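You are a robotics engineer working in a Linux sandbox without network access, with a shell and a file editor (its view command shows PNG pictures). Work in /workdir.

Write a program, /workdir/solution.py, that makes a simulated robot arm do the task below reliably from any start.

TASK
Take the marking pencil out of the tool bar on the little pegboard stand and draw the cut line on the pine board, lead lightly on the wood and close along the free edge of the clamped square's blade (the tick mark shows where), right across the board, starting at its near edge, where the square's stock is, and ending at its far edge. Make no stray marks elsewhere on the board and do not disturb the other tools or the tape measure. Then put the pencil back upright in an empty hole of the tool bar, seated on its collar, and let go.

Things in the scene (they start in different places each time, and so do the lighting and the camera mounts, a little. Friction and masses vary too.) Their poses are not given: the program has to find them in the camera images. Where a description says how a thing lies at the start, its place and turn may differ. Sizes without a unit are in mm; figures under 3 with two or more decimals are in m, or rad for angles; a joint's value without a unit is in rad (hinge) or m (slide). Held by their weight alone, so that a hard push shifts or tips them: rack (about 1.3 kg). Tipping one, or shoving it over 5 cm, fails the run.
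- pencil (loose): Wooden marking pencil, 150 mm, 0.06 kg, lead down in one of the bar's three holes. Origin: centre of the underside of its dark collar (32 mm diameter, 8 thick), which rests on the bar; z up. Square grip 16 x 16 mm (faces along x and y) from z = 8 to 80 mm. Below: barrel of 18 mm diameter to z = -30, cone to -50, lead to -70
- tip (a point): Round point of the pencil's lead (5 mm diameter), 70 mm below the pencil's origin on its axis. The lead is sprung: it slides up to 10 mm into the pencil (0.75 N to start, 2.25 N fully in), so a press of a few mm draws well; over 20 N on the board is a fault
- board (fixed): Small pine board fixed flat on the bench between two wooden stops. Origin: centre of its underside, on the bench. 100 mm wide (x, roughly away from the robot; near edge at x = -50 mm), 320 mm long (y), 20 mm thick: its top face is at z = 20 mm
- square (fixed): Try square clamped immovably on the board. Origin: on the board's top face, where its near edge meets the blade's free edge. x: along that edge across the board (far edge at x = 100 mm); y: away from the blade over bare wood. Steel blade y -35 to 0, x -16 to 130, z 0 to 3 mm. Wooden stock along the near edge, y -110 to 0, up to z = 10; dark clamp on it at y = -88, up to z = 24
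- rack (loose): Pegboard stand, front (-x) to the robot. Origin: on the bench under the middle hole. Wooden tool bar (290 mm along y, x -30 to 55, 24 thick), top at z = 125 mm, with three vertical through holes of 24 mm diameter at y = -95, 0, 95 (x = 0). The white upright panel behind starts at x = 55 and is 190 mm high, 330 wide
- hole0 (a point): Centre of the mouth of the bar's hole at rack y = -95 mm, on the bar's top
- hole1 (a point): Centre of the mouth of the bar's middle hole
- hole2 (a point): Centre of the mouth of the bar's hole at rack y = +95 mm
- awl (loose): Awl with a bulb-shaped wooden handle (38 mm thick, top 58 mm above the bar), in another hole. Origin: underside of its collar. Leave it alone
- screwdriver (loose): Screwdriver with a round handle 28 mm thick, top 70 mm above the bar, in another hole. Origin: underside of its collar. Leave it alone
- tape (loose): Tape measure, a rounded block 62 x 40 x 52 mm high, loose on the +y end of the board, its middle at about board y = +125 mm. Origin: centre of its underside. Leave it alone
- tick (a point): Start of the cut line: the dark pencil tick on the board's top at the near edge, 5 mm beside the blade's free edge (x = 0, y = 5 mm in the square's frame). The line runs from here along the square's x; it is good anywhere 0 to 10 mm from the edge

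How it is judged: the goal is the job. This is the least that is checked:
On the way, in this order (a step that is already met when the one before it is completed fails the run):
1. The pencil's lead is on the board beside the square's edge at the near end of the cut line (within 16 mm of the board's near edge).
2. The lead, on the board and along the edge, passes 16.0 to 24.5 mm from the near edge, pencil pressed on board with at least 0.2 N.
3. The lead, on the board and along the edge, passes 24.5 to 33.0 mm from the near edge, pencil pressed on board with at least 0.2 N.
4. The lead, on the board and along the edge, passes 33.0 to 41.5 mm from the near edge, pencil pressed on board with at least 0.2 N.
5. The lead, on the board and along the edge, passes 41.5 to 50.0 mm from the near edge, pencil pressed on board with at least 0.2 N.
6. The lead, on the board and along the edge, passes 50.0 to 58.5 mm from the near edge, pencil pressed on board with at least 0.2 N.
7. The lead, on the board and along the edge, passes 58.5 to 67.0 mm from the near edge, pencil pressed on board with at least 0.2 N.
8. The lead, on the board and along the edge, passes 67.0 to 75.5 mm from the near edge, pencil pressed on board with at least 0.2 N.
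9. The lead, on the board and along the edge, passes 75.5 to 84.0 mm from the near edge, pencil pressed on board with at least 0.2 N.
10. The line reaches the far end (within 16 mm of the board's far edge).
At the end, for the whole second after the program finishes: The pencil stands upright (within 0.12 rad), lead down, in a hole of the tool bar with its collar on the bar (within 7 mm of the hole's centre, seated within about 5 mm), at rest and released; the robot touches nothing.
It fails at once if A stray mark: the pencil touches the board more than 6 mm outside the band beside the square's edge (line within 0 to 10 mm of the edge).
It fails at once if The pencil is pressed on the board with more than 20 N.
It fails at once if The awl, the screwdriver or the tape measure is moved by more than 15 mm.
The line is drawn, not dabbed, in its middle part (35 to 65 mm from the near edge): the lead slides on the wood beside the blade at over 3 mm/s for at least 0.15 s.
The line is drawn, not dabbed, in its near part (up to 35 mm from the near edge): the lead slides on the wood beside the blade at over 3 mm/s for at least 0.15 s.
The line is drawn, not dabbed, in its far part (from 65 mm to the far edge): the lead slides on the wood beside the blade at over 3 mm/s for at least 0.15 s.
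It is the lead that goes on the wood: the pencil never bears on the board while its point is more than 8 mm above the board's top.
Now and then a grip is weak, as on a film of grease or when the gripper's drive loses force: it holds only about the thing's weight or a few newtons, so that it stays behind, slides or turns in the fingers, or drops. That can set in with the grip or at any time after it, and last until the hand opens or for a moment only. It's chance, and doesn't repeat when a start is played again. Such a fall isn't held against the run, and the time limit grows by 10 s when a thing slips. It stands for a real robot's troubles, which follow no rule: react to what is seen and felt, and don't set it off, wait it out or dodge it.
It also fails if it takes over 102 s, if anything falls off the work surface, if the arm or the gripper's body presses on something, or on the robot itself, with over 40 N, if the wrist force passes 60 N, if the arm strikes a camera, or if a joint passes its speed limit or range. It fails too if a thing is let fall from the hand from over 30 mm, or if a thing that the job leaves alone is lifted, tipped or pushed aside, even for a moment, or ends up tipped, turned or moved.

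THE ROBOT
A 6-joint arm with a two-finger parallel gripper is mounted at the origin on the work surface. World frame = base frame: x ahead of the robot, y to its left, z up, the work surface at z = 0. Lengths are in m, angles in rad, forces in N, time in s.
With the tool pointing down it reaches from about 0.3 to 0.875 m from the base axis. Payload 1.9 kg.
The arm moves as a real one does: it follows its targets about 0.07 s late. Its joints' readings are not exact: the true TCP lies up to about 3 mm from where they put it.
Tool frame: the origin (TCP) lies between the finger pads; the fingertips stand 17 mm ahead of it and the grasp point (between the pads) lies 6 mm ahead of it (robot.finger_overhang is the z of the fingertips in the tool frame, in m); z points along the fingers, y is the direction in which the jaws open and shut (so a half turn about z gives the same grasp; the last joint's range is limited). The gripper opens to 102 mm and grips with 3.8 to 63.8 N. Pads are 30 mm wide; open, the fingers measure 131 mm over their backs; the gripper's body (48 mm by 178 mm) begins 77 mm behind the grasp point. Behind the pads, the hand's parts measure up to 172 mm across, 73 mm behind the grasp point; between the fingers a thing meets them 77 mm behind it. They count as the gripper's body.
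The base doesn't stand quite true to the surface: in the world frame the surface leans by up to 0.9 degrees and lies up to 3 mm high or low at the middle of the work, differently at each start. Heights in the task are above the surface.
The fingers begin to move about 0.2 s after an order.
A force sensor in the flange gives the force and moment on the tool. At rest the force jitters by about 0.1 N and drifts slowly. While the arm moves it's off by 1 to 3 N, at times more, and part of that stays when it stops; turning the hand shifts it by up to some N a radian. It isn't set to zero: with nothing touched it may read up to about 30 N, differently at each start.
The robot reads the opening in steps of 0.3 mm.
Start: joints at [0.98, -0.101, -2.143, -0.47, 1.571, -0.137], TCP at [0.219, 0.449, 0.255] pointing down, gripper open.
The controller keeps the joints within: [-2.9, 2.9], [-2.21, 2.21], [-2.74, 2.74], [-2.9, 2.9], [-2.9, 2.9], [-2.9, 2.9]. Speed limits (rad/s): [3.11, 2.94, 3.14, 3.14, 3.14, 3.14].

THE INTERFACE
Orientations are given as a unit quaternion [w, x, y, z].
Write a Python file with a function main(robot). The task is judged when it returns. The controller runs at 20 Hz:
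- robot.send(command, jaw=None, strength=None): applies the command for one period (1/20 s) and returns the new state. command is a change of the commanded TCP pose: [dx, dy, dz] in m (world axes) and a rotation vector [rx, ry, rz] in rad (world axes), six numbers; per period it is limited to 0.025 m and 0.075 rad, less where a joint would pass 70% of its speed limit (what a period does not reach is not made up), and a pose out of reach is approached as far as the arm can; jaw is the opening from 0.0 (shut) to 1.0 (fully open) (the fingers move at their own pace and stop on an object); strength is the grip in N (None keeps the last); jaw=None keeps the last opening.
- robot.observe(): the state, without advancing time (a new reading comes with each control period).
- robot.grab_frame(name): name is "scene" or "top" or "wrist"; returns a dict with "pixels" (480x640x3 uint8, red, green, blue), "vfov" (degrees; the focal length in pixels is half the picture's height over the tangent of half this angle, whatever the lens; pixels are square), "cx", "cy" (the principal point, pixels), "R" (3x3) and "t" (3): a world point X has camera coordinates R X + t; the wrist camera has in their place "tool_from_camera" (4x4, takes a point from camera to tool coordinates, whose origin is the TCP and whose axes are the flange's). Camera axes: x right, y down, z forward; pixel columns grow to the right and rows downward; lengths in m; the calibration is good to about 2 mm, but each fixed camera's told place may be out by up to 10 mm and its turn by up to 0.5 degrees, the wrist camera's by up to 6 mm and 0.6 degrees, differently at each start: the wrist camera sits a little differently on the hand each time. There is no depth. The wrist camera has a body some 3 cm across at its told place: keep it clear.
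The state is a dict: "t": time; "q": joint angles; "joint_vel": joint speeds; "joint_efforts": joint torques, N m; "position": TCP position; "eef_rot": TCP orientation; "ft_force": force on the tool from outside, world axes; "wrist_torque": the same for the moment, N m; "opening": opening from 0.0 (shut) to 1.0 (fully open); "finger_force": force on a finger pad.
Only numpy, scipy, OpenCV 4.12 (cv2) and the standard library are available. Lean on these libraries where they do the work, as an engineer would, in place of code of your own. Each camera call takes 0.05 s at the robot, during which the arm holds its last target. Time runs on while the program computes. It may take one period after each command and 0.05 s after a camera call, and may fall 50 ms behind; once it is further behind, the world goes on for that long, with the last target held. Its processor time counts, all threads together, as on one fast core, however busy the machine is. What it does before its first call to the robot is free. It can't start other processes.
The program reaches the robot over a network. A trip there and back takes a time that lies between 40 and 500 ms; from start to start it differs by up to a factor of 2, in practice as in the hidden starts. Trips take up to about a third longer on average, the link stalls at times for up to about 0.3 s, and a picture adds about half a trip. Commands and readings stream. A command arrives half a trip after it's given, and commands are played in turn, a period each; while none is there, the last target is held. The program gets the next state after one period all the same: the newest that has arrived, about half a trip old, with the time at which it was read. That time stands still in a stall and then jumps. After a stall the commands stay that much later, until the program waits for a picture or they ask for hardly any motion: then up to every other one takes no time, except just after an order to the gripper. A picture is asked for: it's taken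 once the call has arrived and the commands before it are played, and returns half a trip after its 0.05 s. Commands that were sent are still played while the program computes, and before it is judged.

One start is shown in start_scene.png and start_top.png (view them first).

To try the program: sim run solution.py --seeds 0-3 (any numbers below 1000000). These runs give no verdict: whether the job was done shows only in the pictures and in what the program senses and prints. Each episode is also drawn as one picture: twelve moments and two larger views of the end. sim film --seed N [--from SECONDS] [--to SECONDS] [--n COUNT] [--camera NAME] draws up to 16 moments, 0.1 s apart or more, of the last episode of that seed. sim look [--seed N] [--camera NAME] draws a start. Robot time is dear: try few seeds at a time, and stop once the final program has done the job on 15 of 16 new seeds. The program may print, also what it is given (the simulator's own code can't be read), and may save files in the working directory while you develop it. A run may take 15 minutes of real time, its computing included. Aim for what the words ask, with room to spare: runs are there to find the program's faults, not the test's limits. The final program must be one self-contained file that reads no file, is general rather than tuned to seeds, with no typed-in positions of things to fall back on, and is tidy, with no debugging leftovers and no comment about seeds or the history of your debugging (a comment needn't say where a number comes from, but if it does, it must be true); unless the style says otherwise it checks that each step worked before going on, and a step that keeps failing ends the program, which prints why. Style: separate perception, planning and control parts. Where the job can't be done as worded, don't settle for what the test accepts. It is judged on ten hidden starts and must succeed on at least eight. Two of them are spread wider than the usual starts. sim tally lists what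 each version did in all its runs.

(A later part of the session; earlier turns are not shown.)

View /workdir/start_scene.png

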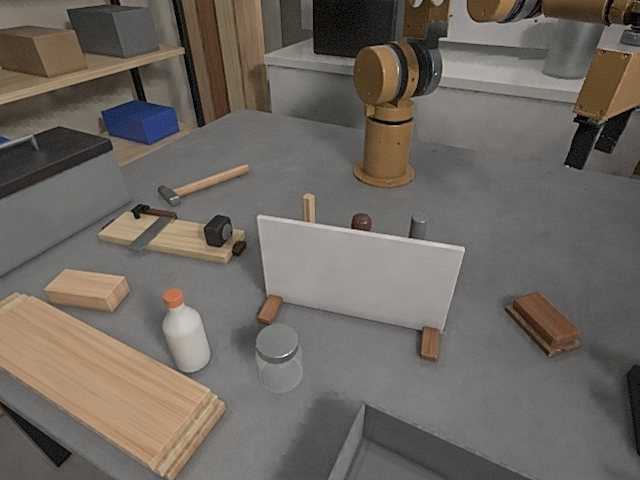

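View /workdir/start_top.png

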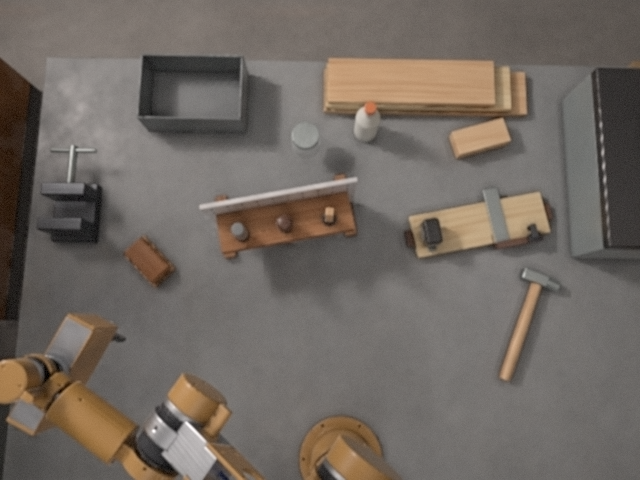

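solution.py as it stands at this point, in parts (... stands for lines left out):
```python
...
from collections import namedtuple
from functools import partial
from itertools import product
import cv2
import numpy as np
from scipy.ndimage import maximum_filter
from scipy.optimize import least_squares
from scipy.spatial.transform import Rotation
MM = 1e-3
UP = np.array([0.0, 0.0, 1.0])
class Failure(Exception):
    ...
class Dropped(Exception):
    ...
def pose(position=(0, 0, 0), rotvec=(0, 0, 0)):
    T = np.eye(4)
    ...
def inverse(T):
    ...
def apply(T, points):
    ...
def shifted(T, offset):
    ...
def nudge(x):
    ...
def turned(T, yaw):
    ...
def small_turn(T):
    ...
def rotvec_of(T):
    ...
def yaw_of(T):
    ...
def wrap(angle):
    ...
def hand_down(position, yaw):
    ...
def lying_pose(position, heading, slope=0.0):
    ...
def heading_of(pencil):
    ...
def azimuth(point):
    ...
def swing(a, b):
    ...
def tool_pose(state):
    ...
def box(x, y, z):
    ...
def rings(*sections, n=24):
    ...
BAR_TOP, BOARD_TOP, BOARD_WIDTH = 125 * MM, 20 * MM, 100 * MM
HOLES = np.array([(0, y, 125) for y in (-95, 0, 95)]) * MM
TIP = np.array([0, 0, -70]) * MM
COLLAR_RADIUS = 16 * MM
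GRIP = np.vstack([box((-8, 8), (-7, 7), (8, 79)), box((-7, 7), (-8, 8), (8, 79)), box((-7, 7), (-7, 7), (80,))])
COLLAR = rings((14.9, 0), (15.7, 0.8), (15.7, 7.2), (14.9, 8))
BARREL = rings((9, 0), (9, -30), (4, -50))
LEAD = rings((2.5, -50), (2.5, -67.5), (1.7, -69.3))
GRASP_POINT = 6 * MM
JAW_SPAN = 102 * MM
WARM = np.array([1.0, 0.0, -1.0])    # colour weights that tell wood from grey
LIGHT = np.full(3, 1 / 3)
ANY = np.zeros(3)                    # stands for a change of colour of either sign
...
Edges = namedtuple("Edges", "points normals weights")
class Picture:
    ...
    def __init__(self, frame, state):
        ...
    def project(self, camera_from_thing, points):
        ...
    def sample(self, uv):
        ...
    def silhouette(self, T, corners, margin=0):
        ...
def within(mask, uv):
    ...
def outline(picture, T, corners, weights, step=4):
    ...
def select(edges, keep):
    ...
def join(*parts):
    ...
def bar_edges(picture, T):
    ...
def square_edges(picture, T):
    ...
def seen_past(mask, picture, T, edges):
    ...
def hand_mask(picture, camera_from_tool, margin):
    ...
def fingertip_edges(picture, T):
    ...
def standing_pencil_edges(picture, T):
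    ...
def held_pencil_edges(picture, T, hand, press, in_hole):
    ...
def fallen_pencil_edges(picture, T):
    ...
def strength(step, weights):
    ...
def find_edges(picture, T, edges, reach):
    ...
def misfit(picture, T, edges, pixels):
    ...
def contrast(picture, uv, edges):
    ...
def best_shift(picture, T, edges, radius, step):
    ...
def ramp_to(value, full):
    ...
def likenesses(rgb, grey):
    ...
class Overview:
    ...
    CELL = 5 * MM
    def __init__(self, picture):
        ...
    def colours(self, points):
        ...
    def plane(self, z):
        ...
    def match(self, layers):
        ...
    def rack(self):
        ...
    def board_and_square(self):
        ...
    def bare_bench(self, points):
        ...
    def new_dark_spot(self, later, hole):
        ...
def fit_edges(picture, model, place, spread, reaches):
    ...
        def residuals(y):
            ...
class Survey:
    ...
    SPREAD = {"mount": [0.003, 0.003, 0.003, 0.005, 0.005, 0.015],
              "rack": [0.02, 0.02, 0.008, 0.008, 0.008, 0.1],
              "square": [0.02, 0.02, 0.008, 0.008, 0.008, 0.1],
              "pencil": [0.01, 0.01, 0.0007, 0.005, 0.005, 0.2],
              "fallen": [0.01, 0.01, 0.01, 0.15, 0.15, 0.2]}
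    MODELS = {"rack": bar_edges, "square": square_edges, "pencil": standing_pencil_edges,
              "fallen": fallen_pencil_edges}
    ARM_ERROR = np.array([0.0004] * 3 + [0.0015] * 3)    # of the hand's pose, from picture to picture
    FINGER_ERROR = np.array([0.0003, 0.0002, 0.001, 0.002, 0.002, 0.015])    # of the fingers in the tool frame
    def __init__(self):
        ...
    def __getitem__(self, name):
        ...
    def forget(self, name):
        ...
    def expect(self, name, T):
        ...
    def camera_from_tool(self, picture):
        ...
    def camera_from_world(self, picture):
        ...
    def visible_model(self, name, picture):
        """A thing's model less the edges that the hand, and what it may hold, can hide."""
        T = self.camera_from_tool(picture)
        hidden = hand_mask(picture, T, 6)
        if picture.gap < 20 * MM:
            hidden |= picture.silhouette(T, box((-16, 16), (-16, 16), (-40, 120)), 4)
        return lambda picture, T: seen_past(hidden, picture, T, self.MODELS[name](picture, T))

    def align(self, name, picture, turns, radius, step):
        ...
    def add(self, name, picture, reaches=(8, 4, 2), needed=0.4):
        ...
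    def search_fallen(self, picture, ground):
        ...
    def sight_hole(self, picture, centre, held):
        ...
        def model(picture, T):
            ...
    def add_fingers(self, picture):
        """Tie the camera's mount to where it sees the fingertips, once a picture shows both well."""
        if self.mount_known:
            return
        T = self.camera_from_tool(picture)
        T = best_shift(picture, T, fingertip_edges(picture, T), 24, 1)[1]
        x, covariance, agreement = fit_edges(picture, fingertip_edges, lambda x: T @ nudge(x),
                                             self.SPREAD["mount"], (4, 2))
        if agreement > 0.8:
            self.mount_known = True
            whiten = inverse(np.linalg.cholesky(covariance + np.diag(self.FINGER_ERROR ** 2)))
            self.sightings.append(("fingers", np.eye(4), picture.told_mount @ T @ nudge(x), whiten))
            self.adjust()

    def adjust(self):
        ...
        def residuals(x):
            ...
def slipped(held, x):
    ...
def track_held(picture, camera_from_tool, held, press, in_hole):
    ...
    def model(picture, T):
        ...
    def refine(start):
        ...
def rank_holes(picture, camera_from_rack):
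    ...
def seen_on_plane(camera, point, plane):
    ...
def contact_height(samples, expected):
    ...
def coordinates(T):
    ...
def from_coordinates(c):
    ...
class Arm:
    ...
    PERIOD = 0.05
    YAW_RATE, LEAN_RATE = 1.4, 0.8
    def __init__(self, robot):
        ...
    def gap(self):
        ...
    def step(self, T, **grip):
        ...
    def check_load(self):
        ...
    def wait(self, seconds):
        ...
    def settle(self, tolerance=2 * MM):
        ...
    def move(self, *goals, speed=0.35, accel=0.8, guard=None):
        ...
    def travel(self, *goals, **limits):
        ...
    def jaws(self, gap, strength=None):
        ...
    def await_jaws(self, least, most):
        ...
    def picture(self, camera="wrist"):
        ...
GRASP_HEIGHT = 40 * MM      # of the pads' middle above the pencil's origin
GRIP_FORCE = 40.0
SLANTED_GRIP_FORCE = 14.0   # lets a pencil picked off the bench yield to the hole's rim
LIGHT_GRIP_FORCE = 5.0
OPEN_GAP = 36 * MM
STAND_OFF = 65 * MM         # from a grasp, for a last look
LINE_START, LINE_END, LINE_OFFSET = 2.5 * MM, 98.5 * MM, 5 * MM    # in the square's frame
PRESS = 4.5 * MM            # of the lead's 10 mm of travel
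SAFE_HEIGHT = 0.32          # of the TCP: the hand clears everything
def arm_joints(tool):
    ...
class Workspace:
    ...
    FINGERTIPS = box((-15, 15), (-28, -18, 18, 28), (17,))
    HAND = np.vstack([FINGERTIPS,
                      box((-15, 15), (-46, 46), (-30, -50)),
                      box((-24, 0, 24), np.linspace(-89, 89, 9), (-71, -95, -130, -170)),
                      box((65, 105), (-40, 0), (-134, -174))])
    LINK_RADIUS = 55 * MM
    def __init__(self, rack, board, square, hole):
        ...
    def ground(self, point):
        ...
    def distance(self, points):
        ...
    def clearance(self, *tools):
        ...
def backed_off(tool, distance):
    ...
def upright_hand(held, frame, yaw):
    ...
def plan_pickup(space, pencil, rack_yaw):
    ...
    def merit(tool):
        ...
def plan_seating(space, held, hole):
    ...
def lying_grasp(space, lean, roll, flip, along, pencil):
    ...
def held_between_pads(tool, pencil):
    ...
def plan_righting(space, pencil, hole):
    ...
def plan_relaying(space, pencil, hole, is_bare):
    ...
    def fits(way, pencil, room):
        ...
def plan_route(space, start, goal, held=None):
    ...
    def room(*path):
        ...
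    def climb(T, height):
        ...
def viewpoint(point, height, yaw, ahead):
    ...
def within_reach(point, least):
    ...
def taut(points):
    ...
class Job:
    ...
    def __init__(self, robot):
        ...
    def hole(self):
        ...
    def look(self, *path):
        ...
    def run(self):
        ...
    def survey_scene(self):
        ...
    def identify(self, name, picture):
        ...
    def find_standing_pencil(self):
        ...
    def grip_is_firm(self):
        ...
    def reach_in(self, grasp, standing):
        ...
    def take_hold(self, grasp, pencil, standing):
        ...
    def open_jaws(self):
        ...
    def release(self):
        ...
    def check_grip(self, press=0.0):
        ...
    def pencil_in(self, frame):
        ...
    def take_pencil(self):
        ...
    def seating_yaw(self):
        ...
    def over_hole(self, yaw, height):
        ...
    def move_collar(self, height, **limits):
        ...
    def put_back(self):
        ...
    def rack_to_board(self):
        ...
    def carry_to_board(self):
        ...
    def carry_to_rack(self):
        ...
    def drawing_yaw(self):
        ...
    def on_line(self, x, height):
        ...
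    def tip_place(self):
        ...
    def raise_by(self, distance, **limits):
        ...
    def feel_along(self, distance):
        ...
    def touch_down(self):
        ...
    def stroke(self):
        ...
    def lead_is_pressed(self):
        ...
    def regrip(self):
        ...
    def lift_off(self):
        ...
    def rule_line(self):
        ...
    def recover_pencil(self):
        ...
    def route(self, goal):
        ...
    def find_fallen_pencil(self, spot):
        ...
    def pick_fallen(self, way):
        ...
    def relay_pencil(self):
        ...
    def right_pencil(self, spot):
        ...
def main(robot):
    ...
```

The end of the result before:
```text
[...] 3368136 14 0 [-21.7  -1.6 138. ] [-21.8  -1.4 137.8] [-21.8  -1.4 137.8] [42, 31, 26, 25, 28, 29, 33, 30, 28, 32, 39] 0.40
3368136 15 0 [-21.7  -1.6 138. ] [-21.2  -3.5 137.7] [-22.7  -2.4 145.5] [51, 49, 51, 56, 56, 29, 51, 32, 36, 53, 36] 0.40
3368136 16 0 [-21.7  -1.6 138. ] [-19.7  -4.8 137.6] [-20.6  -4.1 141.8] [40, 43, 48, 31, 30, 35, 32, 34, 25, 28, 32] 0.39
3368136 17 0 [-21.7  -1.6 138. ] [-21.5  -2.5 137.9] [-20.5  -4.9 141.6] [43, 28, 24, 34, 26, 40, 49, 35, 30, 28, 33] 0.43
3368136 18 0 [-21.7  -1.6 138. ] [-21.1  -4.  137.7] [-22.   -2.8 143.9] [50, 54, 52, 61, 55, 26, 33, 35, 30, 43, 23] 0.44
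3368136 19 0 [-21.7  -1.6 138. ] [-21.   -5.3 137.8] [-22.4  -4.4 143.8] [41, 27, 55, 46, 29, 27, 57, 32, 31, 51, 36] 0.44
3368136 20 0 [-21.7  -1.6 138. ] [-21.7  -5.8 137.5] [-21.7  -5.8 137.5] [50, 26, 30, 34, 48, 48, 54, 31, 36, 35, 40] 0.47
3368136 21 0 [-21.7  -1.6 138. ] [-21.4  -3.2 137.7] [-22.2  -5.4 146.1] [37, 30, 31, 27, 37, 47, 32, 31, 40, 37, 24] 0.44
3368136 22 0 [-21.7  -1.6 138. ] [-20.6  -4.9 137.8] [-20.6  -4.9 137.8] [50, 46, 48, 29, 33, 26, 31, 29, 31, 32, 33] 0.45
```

```bash
cd /workdir && cat > tf.py <<'E'
import pickle,numpy as np,cv2,io,contextlib,sys
import solution as S
from solution import *
src=open('cases.py').read(); exec(src[src.index('class End'):src.index('out=[]')])
np.set_printoptions(suppress=True,precision=1,linewidth=170)
fr,log=pickle.load(open(sys.argv[1],'rb'))
af=S.Survey.add_fingers; fe=S.fit_edges; AG=[]
def f(*a):
    r=fe(*a);AG.append(round(r[2]*100));return r
S.fit_edges=f
r=Fake(fr,log)
def w(s,p):
    k=s.mount_known; af(s,p)
    if not k: print('fingers',r.k-1,AG[-1],s.correction['mount']*1e3)
S.Survey.add_fingers=w
ad=S.Survey.add
def w2(s,n,*a,**k):
    x=ad(s,n,*a,**k); print(n,r.k-1,x,AG[-1],s.correction['mount']*1e3); return x
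S.Survey.add=w2
def stop(*a): raise End
S.track_held=stop
j=S.Job(r)
try: j.run()
except End: pass
ims=[]
for i in (1,2,3,4,6,8):
    p=Picture(fr[i][1],fr[i][2]); C=j.survey.camera_from_tool(p)
    im=cv2.resize(p.rgb[200:360,190:540,::-1].astype(np.uint8),None,fx=2.8,fy=2.8,interpolation=cv2.INTER_CUBIC)
    for u in p.project(C,fingertip_edges(p,C).points): cv2.circle(im,tuple(int(v) for v in (u-[190,200]+0.5)*2.8),1,(0,255,0),-1)
    ims.append(im)
cv2.imwrite('m1.png',np.vstack([np.hstack(ims[i:i+2]) for i in (0,2,4)]))
print(p.told_mount*1000)
E
python3 tf.py data/r_16336813601.pkl
```

View /workdir/m1.png

```text
fingers 1 95 [-1.4 -2.3 -3.4 -0.4 -0.2  3.3]
rack 2 True 79 [-1.4 -2.3 -3.4 -0.5 -0.1  3.3]
square 3 True 100 [-1.4 -2.3 -3.4 -0.6 -0.3  3.2]
square 4 True 100 [-1.4 -2.3 -3.4  1.3 -0.3  2.9]
rack 5 True 100 [-1.4 -2.3 -3.3  0.7 -0.1  2.1]
pencil 5 True 88 [-1.4 -2.3 -3.2  0.6  0.3  2.1]
pencil 6 True 83 [-1.4 -2.3 -3.2  0.5  0.3  2.9]
[[   0.1 -956.8 -290.7   85. ]
 [1000.     0.1    0.   -19.8]
 [   0.  -290.7  956.8 -153.9]
 [   0.     0.     0.  1000. ]]
```

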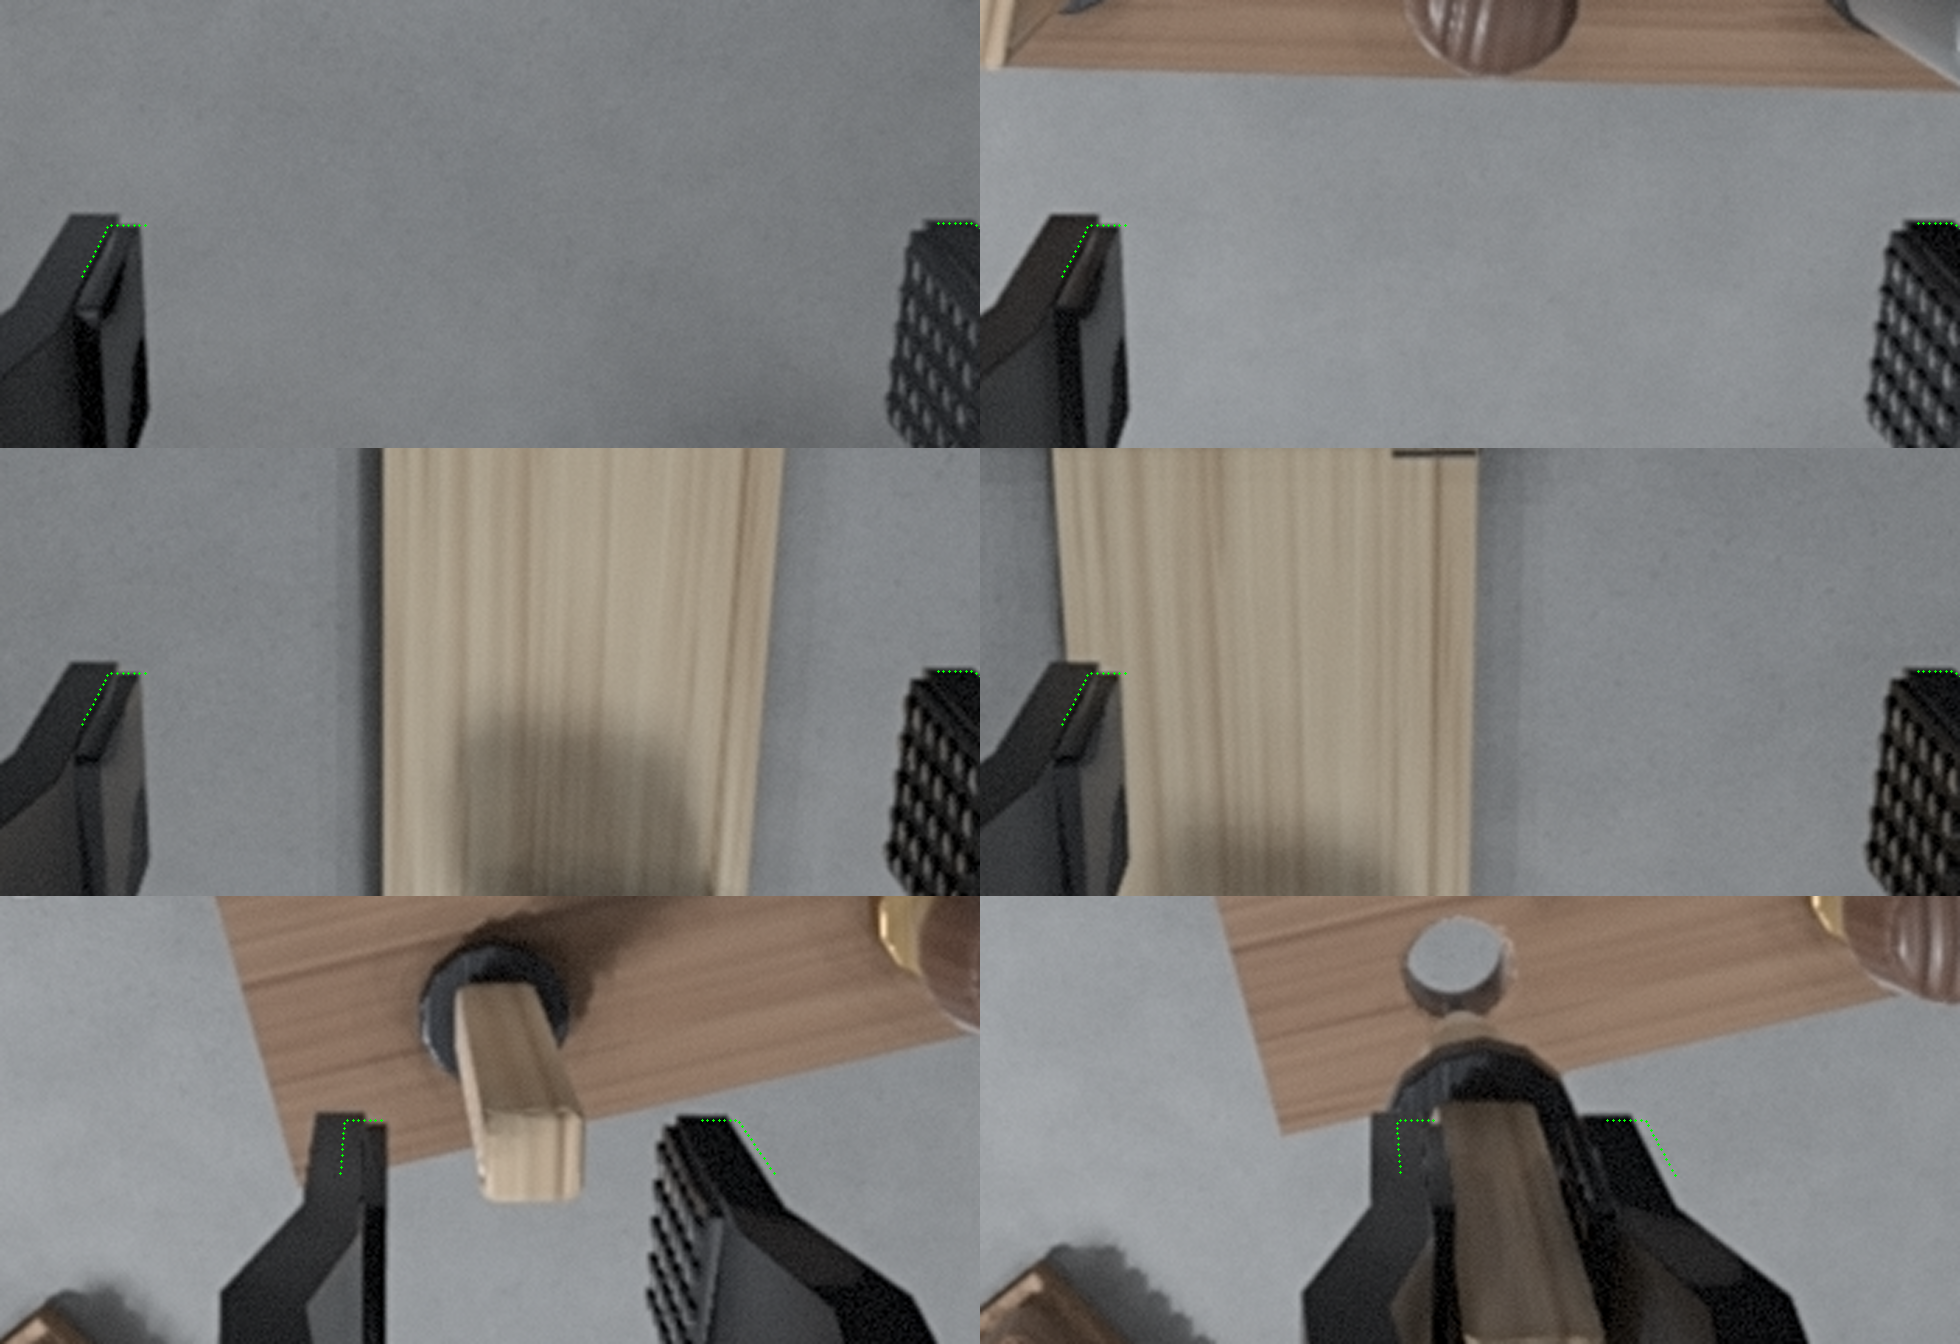

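```bash
cd /workdir && python3 - <<'E'
s=open('solution.py').read()
a='''        T = self.camera_from_tool(picture)
        T = best_shift(picture, T, fingertip_edges(picture, T), 24, 1)[1]
'''
b='''        starts = [shifted(self.camera_from_tool(picture), depth * MM * UP) for depth in np.arange(-9, 9.1, 1.5)]
        _, T = max((best_shift(picture, T, fingertip_edges(picture, T), 30, 1) for T in starts),
                   key=lambda result: result[0])
'''
assert a in s
s=s.replace(a,b)
open('solution.py','w').write(s)
E
sim look --seed 100 --camera wrist; ls pics | head -20; ls; python3 - <<'E'
import pickle,glob,numpy as np
np.set_printoptions(suppress=True,precision=1,linewidth=170)
for fn in sorted(glob.glob('/workdir/data/r_*.pkl'))[-9:]:
    fr,_=pickle.load(open(fn,'rb')); f=fr[1][1]
    print(np.array(f['tool_from_camera'])[:3].ravel()*1e3,f['vfov'],f['cx'],f['cy'],fr[1][2]['opening'])
E
```

```text
picture: /workdir/pics/look_55.png
film_11_11.png
film_11_12.png
film_13_11.png
film_13_12.png
film_14_11.png
film_15_13.png
film_17_13.png
film_17_14.png
film_18_15.png
film_20_13.png
film_20_14.png
film_21_16.png
film_27_20.png
film_27_21.png
film_27_22.png
film_27_23.png
film_27_24.png
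film_27_25.png
film_28_16.png
film_29_17.png
cases.py
coarse.py
data
dbg.py
dev.py
head.py
inj.py
kin.py
looks.txt
m1.png
m2.png
mk.sh
p0.py
pics
probe.py
probe2.py
probe3.py
probe3_tail.py
rec.py
replay.py
show.py
solution.py
start_scene.png
start_top.png
t1.py
t10.py
t11.py
t12.py
t13.py
t14.py
t15.py
t2.py
t3.py
t4.py
t5.py
t6.py
t7.py
t8.py
t9.py
tc.py
tf.py
th.py
v17.py
[   0.1 -956.8 -290.7   85.  1000.     0.1    0.   -19.8    0.  -290.7  956.8 -153.9] 53.403014364361 326.68777448029033 236.68771980895363 1.0012161632012555
[   0.1 -956.8 -290.7   85.  1000.     0.1    0.   -19.8    0.  -290.7  956.8 -153.9] 53.403014364361 326.68777448029033 236.68771980895363 1.0012161632012555
[   0.1 -956.8 -290.7   85.  1000.     0.1    0.   -19.8    0.  -290.7  956.8 -153.9] 53.403014364361 326.68777448029033 236.68771980895363 1.0012161632012555
[   0.1 -956.8 -290.7   85.  1000.     0.1    0.   -19.8    0.  -290.7  956.8 -153.9] 53.403014364361 326.68777448029033 236.68771980895363 1.0012161632012555
[   0.1 -956.8 -290.7   85.  1000.     0.1    0.   -19.8    0.  -290.7  956.8 -153.9] 53.403014364361 326.68777448029033 236.68771980895363 1.0012161632012555
[   0.1 -956.8 -290.7   85.  1000.     0.1    0.   -19.8    0.  -290.7  956.8 -153.8] 53.403014364361 326.68777448029033 236.68771980895363 1.0012161632012555
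[   0.1 -956.8 -290.7   85.  1000.     0.1    0.   -19.8    0.  -290.7  956.8 -153.9] 53.403014364361 326.68777448029033 236.68771980895363 1.0012161632012555
[   0.1 -956.8 -290.7   85.  1000.     0.1    0.   -19.8    0.  -290.7  956.8 -153.9] 53.403014364361 326.68777448029033 236.68771980895363 1.0012161632012555
[   0.1 -956.8 -290.7   85.  1000.     0.1    0.   -19.8    0.  -290.7  956.8 -153.9] 53.403014364361 326.68777448029033 236.68771980895363 1.0012161632012555
```

```bash
cd /workdir && mkdir -p wl && for s in $(seq 100 159); do f=$(sim look --seed $s --camera wrist | awk '{print $2}'); cp $f wl/$s.png; done; cat > tw.py <<'E'
import pickle,glob,time,numpy as np,cv2
import solution as S, v17
np.set_printoptions(suppress=True,precision=1,linewidth=170)
fr,_=pickle.load(open('data/r_16336813601.pkl','rb')); f0=fr[1]
items=[(fn,dict(f0[1],pixels=cv2.imread(fn)[...,::-1]),f0[2]) for fn in sorted(glob.glob('wl/*.png'))]
for fn in sorted(glob.glob('data/r_*.pkl'))[-16:]:
    fr,_=pickle.load(open(fn,'rb')); items.append((fn,fr[1][1],fr[1][2]))
print(items[0][1]['pixels'].shape)
ims=[]
for fn,f,st in items:
    row=[]
    for M in (v17,S):
        p=M.Picture(f,st); s=M.Survey(); t=time.time(); s.add_fingers(p); row+=[s.mount_known,s.correction['mount']*1e3]
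    print(fn[-14:],*row,'%.2f'%(time.time()-t),'DIFF' if abs(row[1]-row[3])[:3].max()>0.7 else '')
    C=s.camera_from_tool(p); im=p.rgb[...,::-1].astype(np.uint8).copy(); im=cv2.resize(im,None,fx=2,fy=2)
    for u in p.project(C,S.fingertip_edges(p,C).points): cv2.circle(im,tuple(int(v) for v in (u+0.5)*2),1,(0,255,0),-1)
    ims.append(np.hstack([im[500:640,380:510],im[500:640,990:1120]]))
while len(ims)%7: ims.append(0*ims[0])
cv2.imwrite('m1.png',np.vstack([np.hstack(ims[i:i+7]) for i in range(0,len(ims),7)]))
E
python3 tw.py
```

View /workdir/m1.png

```text
(480, 640, 3)
wl/100.png True [ 2.   1.1  0.7  0.4  0.  -3. ] True [ 2.   1.1  0.7  0.3 -0.  -3.1] 0.11 
wl/101.png True [ 0.7  0.1  1.7 -0.1  0.2  3.4] True [ 0.7  0.1  1.8 -0.2  0.2  3.3] 0.11 
wl/102.png True [-4.   1.3 -4.8 -0.1 -0.1  1.5] True [-4.   1.3 -4.8 -0.1 -0.1  1.3] 0.11 
wl/103.png True [ 0.9 -2.  -0.3  0.1  0.1 -1. ] True [ 0.9 -2.  -0.3  0.1  0.1 -1. ] 0.12 
wl/104.png True [0.9 2.1 1.2 0.1 0.  0. ] True [ 0.9  2.1  1.2  0.1 -0.  -0. ] 0.11 
wl/105.png True [-3.  -4.6  0.5 -0.1  0.1  5. ] True [-3.  -4.6  0.5 -0.2  0.1  4.9] 0.10 
wl/106.png True [-2.2  0.2  1.4 -0.1  0.1 -1.1] True [-2.2  0.2  1.5 -0.2  0.1 -1.1] 0.10 
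wl/107.png True [-1.9 -0.8 -2.5 -0.5 -0.1  3.6] True [-1.9 -0.8 -2.5 -0.5 -0.1  3.6] 0.10 
wl/108.png True [ 2.5  1.3 -3.  -0.  -0.1 -2.4] True [ 2.5  1.3 -3.1  0.1 -0.  -2.5] 0.11 
wl/109.png True [-3.3 -4.9  0.5  0.7 -0.  -3.8] True [-3.4 -4.9  0.5  0.6 -0.1 -3.9] 0.11 
wl/110.png True [1.4 0.6 2.2 0.2 0.  0.3] True [1.4 0.6 2.2 0.1 0.  0.2] 0.11 
wl/111.png True [-0.3 -0.5  0.2 -0.3 -0.1  3.7] True [-0.3 -0.5  0.3 -0.3 -0.2  3.7] 0.10 
wl/112.png True [-2.8 -2.8  0.5 -0.1  0.   3.2] True [-2.8 -2.8  0.6 -0.2 -0.   3.2] 0.10 
wl/113.png True [-7.  -0.1  0.1  0.5 -0.  -1.6] True [-7.  -0.1  0.3  0.4 -0.1 -1.7] 0.11 
wl/114.png True [ 0.1  0.6 -3.1 -0.2 -0.1  0.5] True [ 0.1  0.6 -3.1 -0.2 -0.1  0.5] 0.11 
wl/115.png True [-4.3  1.  -6.  -0.2 -0.4 -1.5] True [-4.2  1.  -6.  -0.1 -0.4 -1.2] 0.11 
wl/116.png True [-6.6  3.9 -1.8  0.1 -0.1 -3.3] True [-6.6  3.9 -1.8  0.  -0.2 -3.4] 0.11 
wl/117.png True [-3.9  0.3 -4.9  0.1 -0.2 -1.5] True [-3.9  0.3 -4.9  0.1 -0.2 -1.4] 0.11 
wl/118.png True [-2.1  2.6 -1.9  0.2  0.1 -3.7] True [-2.1  2.6 -1.9  0.2  0.1 -3.7] 0.11 
wl/119.png True [ 4.2 -0.9  2.7  0.5  0.3 -3.8] True [ 4.2 -0.9  2.7  0.5  0.3 -3.8] 0.11 
wl/120.png True [-2.6  3.6 -2.  -0.1 -0.1 -2. ] True [-2.6  3.6 -2.  -0.1 -0.1 -2.1] 0.11 
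wl/121.png True [-5.5 -3.   1.3  0.3  0.1  2. ] True [-5.5 -3.   1.4  0.2  0.1  1.8] 0.11 
wl/122.png True [ 0.1 -0.2 -3.2 -0.  -0.  -3.3] True [ 0.1 -0.2 -3.3 -0.  -0.  -3.2] 0.11 
wl/123.png True [-1.1  1.4  1.6 -0.1  0.1  1.9] True [-1.1  1.4  1.7 -0.1 -0.   1.9] 0.11 
wl/124.png True [ 1.6  0.3 -1.9 -0.2 -0.1  3.4] True [ 1.6  0.3 -2.  -0.2 -0.1  3.5] 0.11 
wl/125.png True [-2.  -1.3  0.1  0.   0.2 -1. ] True [-2.  -1.4  0.2 -0.   0.1 -1.4] 0.11 
wl/126.png True [-0.9  2.5 -0.6  0.1  0.   1.5] True [-0.9  2.5 -0.6  0.1  0.   1.4] 0.11 
wl/127.png True [ 0.   2.7 -2.7 -0.5 -0.   1.4] True [ 0.   2.7 -2.7 -0.5 -0.   1.4] 0.11 
wl/128.png True [-5.8 -2.5 -0.4  0.2 -0.  -2.8] True [-5.8 -2.5 -0.3  0.2 -0.1 -2.7] 0.12 
wl/129.png True [ 0.8  3.2 -1.9 -0.1  0.2 -0.9] True [ 0.8  3.2 -1.9 -0.1  0.2 -0.9] 0.11 
wl/130.png True [ 0.8 -4.6 -1.  -0.1  0.   3.7] True [ 0.8 -4.6 -1.  -0.1  0.   3.8] 0.11 
wl/131.png True [-4.4  2.8 -1.9 -0.2 -0.2  2. ] True [-4.4  2.8 -1.9 -0.3 -0.2  1.9] 0.11 
wl/132.png True [-2.  -1.4  1.4 -0.1  0.3  0.2] True [-2.1 -1.5  1.5 -0.1  0.3 -0. ] 0.11 
wl/133.png True [-5.8  0.8  1.1  0.3 -0.2 -1.8] True [-5.8  0.8  1.3  0.2 -0.2 -1.8] 0.11 
wl/134.png True [-4.6  4.8 -2.8  0.  -0.1 -3.5] True [-4.6  4.8 -2.8  0.  -0.1 -3.5] 0.12 
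wl/135.png True [-0.1  2.7 -5.1 -0.5  0.1  1.6] True [-0.1  2.7 -5.1 -0.4  0.1  1.5] 0.11 
wl/136.png True [-3.4  5.6 -2.9 -0.4  0.  -0.1] True [-3.4  5.6 -2.9 -0.4  0.  -0.1] 0.11 
wl/137.png True [-7.3 -1.3 -1.1  0.3 -0.1 -1.6] True [-7.3 -1.3 -0.9  0.1 -0.2 -1.7] 0.12 
wl/138.png True [-4.1  8.  -0.4 -0.5  0.  -0.3] True [-4.1  8.  -0.2 -0.6 -0.1 -0.4] 0.11 
wl/139.png True [ 1.1  1.9  2.2  0.5  0.1 -1.6] True [ 1.   1.9  2.3  0.4  0.1 -1.7] 0.11 
wl/140.png True [-2.3  2.3  1.4 -0.1 -0.   1.7] True [-2.3  2.3  1.5 -0.2 -0.1  1.6] 0.11 
wl/141.png True [ 1.5 -0.7  3.5  0.2  0.3 -0.1] True [ 1.4 -0.7  3.5  0.1  0.2 -0.2] 0.11 
wl/142.png True [ 2.  -1.   0.5 -0.3  0.1  1.8] True [ 2.  -1.   0.5 -0.4  0.   1.7] 0.11 
wl/143.png True [-0.4 -0.2 -3.6 -0.3  0.1  1.7] True [-0.3 -0.2 -3.6 -0.2  0.1  1.7] 0.11 
wl/144.png True [-2.5  2.7 -3.8 -0.5 -0.3  6.8] True [-2.8  2.  -5.8  0.2 -0.3 -3.9] 0.12 DIFF
wl/145.png True [ 1.1 -0.1  3.9 -0.1  0.4  1.8] True [ 1.1 -0.1  4.  -0.2  0.3  1.7] 0.11 
wl/146.png True [ 1.4 -4.6 -0.2  0.6  0.1 -4.8] True [ 1.4 -4.6 -0.2  0.6  0.1 -4.8] 0.11 
wl/147.png True [-1.5 -0.6 -4.7 -0.4  0.   2.3] True [-1.5 -0.6 -4.7 -0.3  0.1  2.4] 0.11 
wl/148.png True [-5.3  1.4  0.5  0.   0.  -1.3] True [-5.3  1.4  0.6 -0.1 -0.  -1.3] 0.11 
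wl/149.png False [0. 0. 0. 0. 0. 0.] True [-1.   2.8  3.8 -0.2  0.4  0.1] 0.11 DIFF
wl/150.png True [-1.7 -0.  -3.2 -0.2 -0.2  1.8] True [-1.7 -0.  -3.2 -0.2 -0.2  1.8] 0.11 
wl/151.png True [-0.2  4.1  1.9 -0.1  0.1  0.4] True [-0.2  4.1  2.  -0.2  0.1  0.3] 0.11 
wl/152.png False [0. 0. 0. 0. 0. 0.] True [-4.2 -1.6  3.2  0.5 -0.1 -3.7] 0.11 DIFF
wl/153.png True [-2.9 -0.6  1.3  0.2  0.2 -0.1] True [-2.9 -0.6  1.4  0.   0.2 -0.2] 0.11 
wl/154.png True [-1.6  2.6 -0.4  0.1 -0.1  0.8] True [-1.6  2.6 -0.4 -0.  -0.1  0.7] 0.11 
wl/155.png True [ 0.5  1.1 -3.7 -0.2  0.2 -0.9] True [ 0.6  1.1 -3.8 -0.1  0.2 -1. ] 0.11 
wl/156.png True [ 0.8 -0.6 -2.1 -0.1 -0.1 -0.1] True [ 0.8 -0.6 -2.1 -0.1 -0.1 -0.1] 0.11 
wl/157.png True [-1.8  4.4 -1.3 -0.1 -0.2 -1.5] True [-1.8  4.4 -1.2 -0.2 -0.2 -1.4] 0.11 
wl/158.png True [ 0.5 -2.8  0.6  0.5  0.2 -0.8] True [ 0.5 -2.7  0.7  0.4  0.2 -0.8] 0.11 
wl/159.png True [-4.8  4.7 -4.3 -0.2 -0.1 -1. ] True [-4.8  4.7 -4.3 -0.2 -0.1 -1. ] 0.11 
5196652774.pkl True [ 3.  -1.5 -1.5  0.2 -0.  -2.3] True [ 3.  -1.5 -1.5  0.2 -0.  -2.3] 0.11 
5251982056.pkl True [-1.8 -2.6  2.3  0.5 -0.1 -1.4] True [-1.9 -2.6  2.4  0.4 -0.1 -1.4] 0.11 
5329507452.pkl True [ 0.8 -0.6  0.6 -0.1  0.1  0.2] True [ 0.8 -0.6  0.7 -0.2  0.1  0. ] 0.11 
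5399828508.pkl True [-1.8 -2.6  2.2  0.4 -0.1 -1.5] True [-1.8 -2.6  2.4  0.3 -0.2 -1.5] 0.12 
5489335370.pkl True [-2.3  6.2  2.9 -0.2  0.4 -0. ] True [-2.3  6.2  3.  -0.3  0.4 -0.1] 0.11 
5652108372.pkl True [-1.8 -2.6  2.3  0.4 -0.1 -1.4] True [-1.9 -2.6  2.4  0.3 -0.2 -1.4] 0.12 
5666660670.pkl True [ 0.8 -0.6  0.6 -0.1  0.1  0.3] True [ 0.8 -0.6  0.7 -0.1  0.1  0.1] 0.11 
5721399051.pkl True [ 1.5  1.6  2.7  0.1  0.3 -1.1] True [ 1.5  1.6  2.8  0.1  0.3 -1.2] 0.11 
5917809756.pkl True [-0.2 -0.2  4.3  0.5  0.4 -2.3] True [-0.2 -0.1  4.4  0.4  0.3 -2.3] 0.11 
5919439469.pkl True [-1.8  0.4  1.9 -0.2  0.3  1. ] True [-1.8  0.4  2.  -0.2  0.3  0.7] 0.11 
5927653442.pkl True [ 0.2 -0.4 -1.9 -0.1 -0.2  2.1] True [ 0.2 -0.4 -1.9 -0.1 -0.2  2.1] 0.11 
5944699814.pkl True [-3.7  0.2  1.3  0.4  0.  -0.1] True [-3.8  0.2  1.4  0.3 -0.  -0.2] 0.11 
5956467101.pkl True [ 0.7  4.6  0.  -0.6  0.   2.9] True [ 0.7  4.6  0.  -0.6  0.   3. ] 0.11 
5957893237.pkl True [-6.3  5.2 -2.4 -0.4 -0.   1.9] True [-6.3  5.2 -2.3 -0.5 -0.   1.8] 0.12 
6267058847.pkl True [ 1.6  1.6  2.6  0.1  0.3 -0.8] True [ 1.5  1.6  2.6  0.1  0.3 -0.9] 0.12 
6336813601.pkl True [-1.4 -2.3 -3.4 -0.4 -0.2  3.3] True [-5.2  1.4  3.2  0.4  0.1 -3.5] 0.11 DIFF
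```

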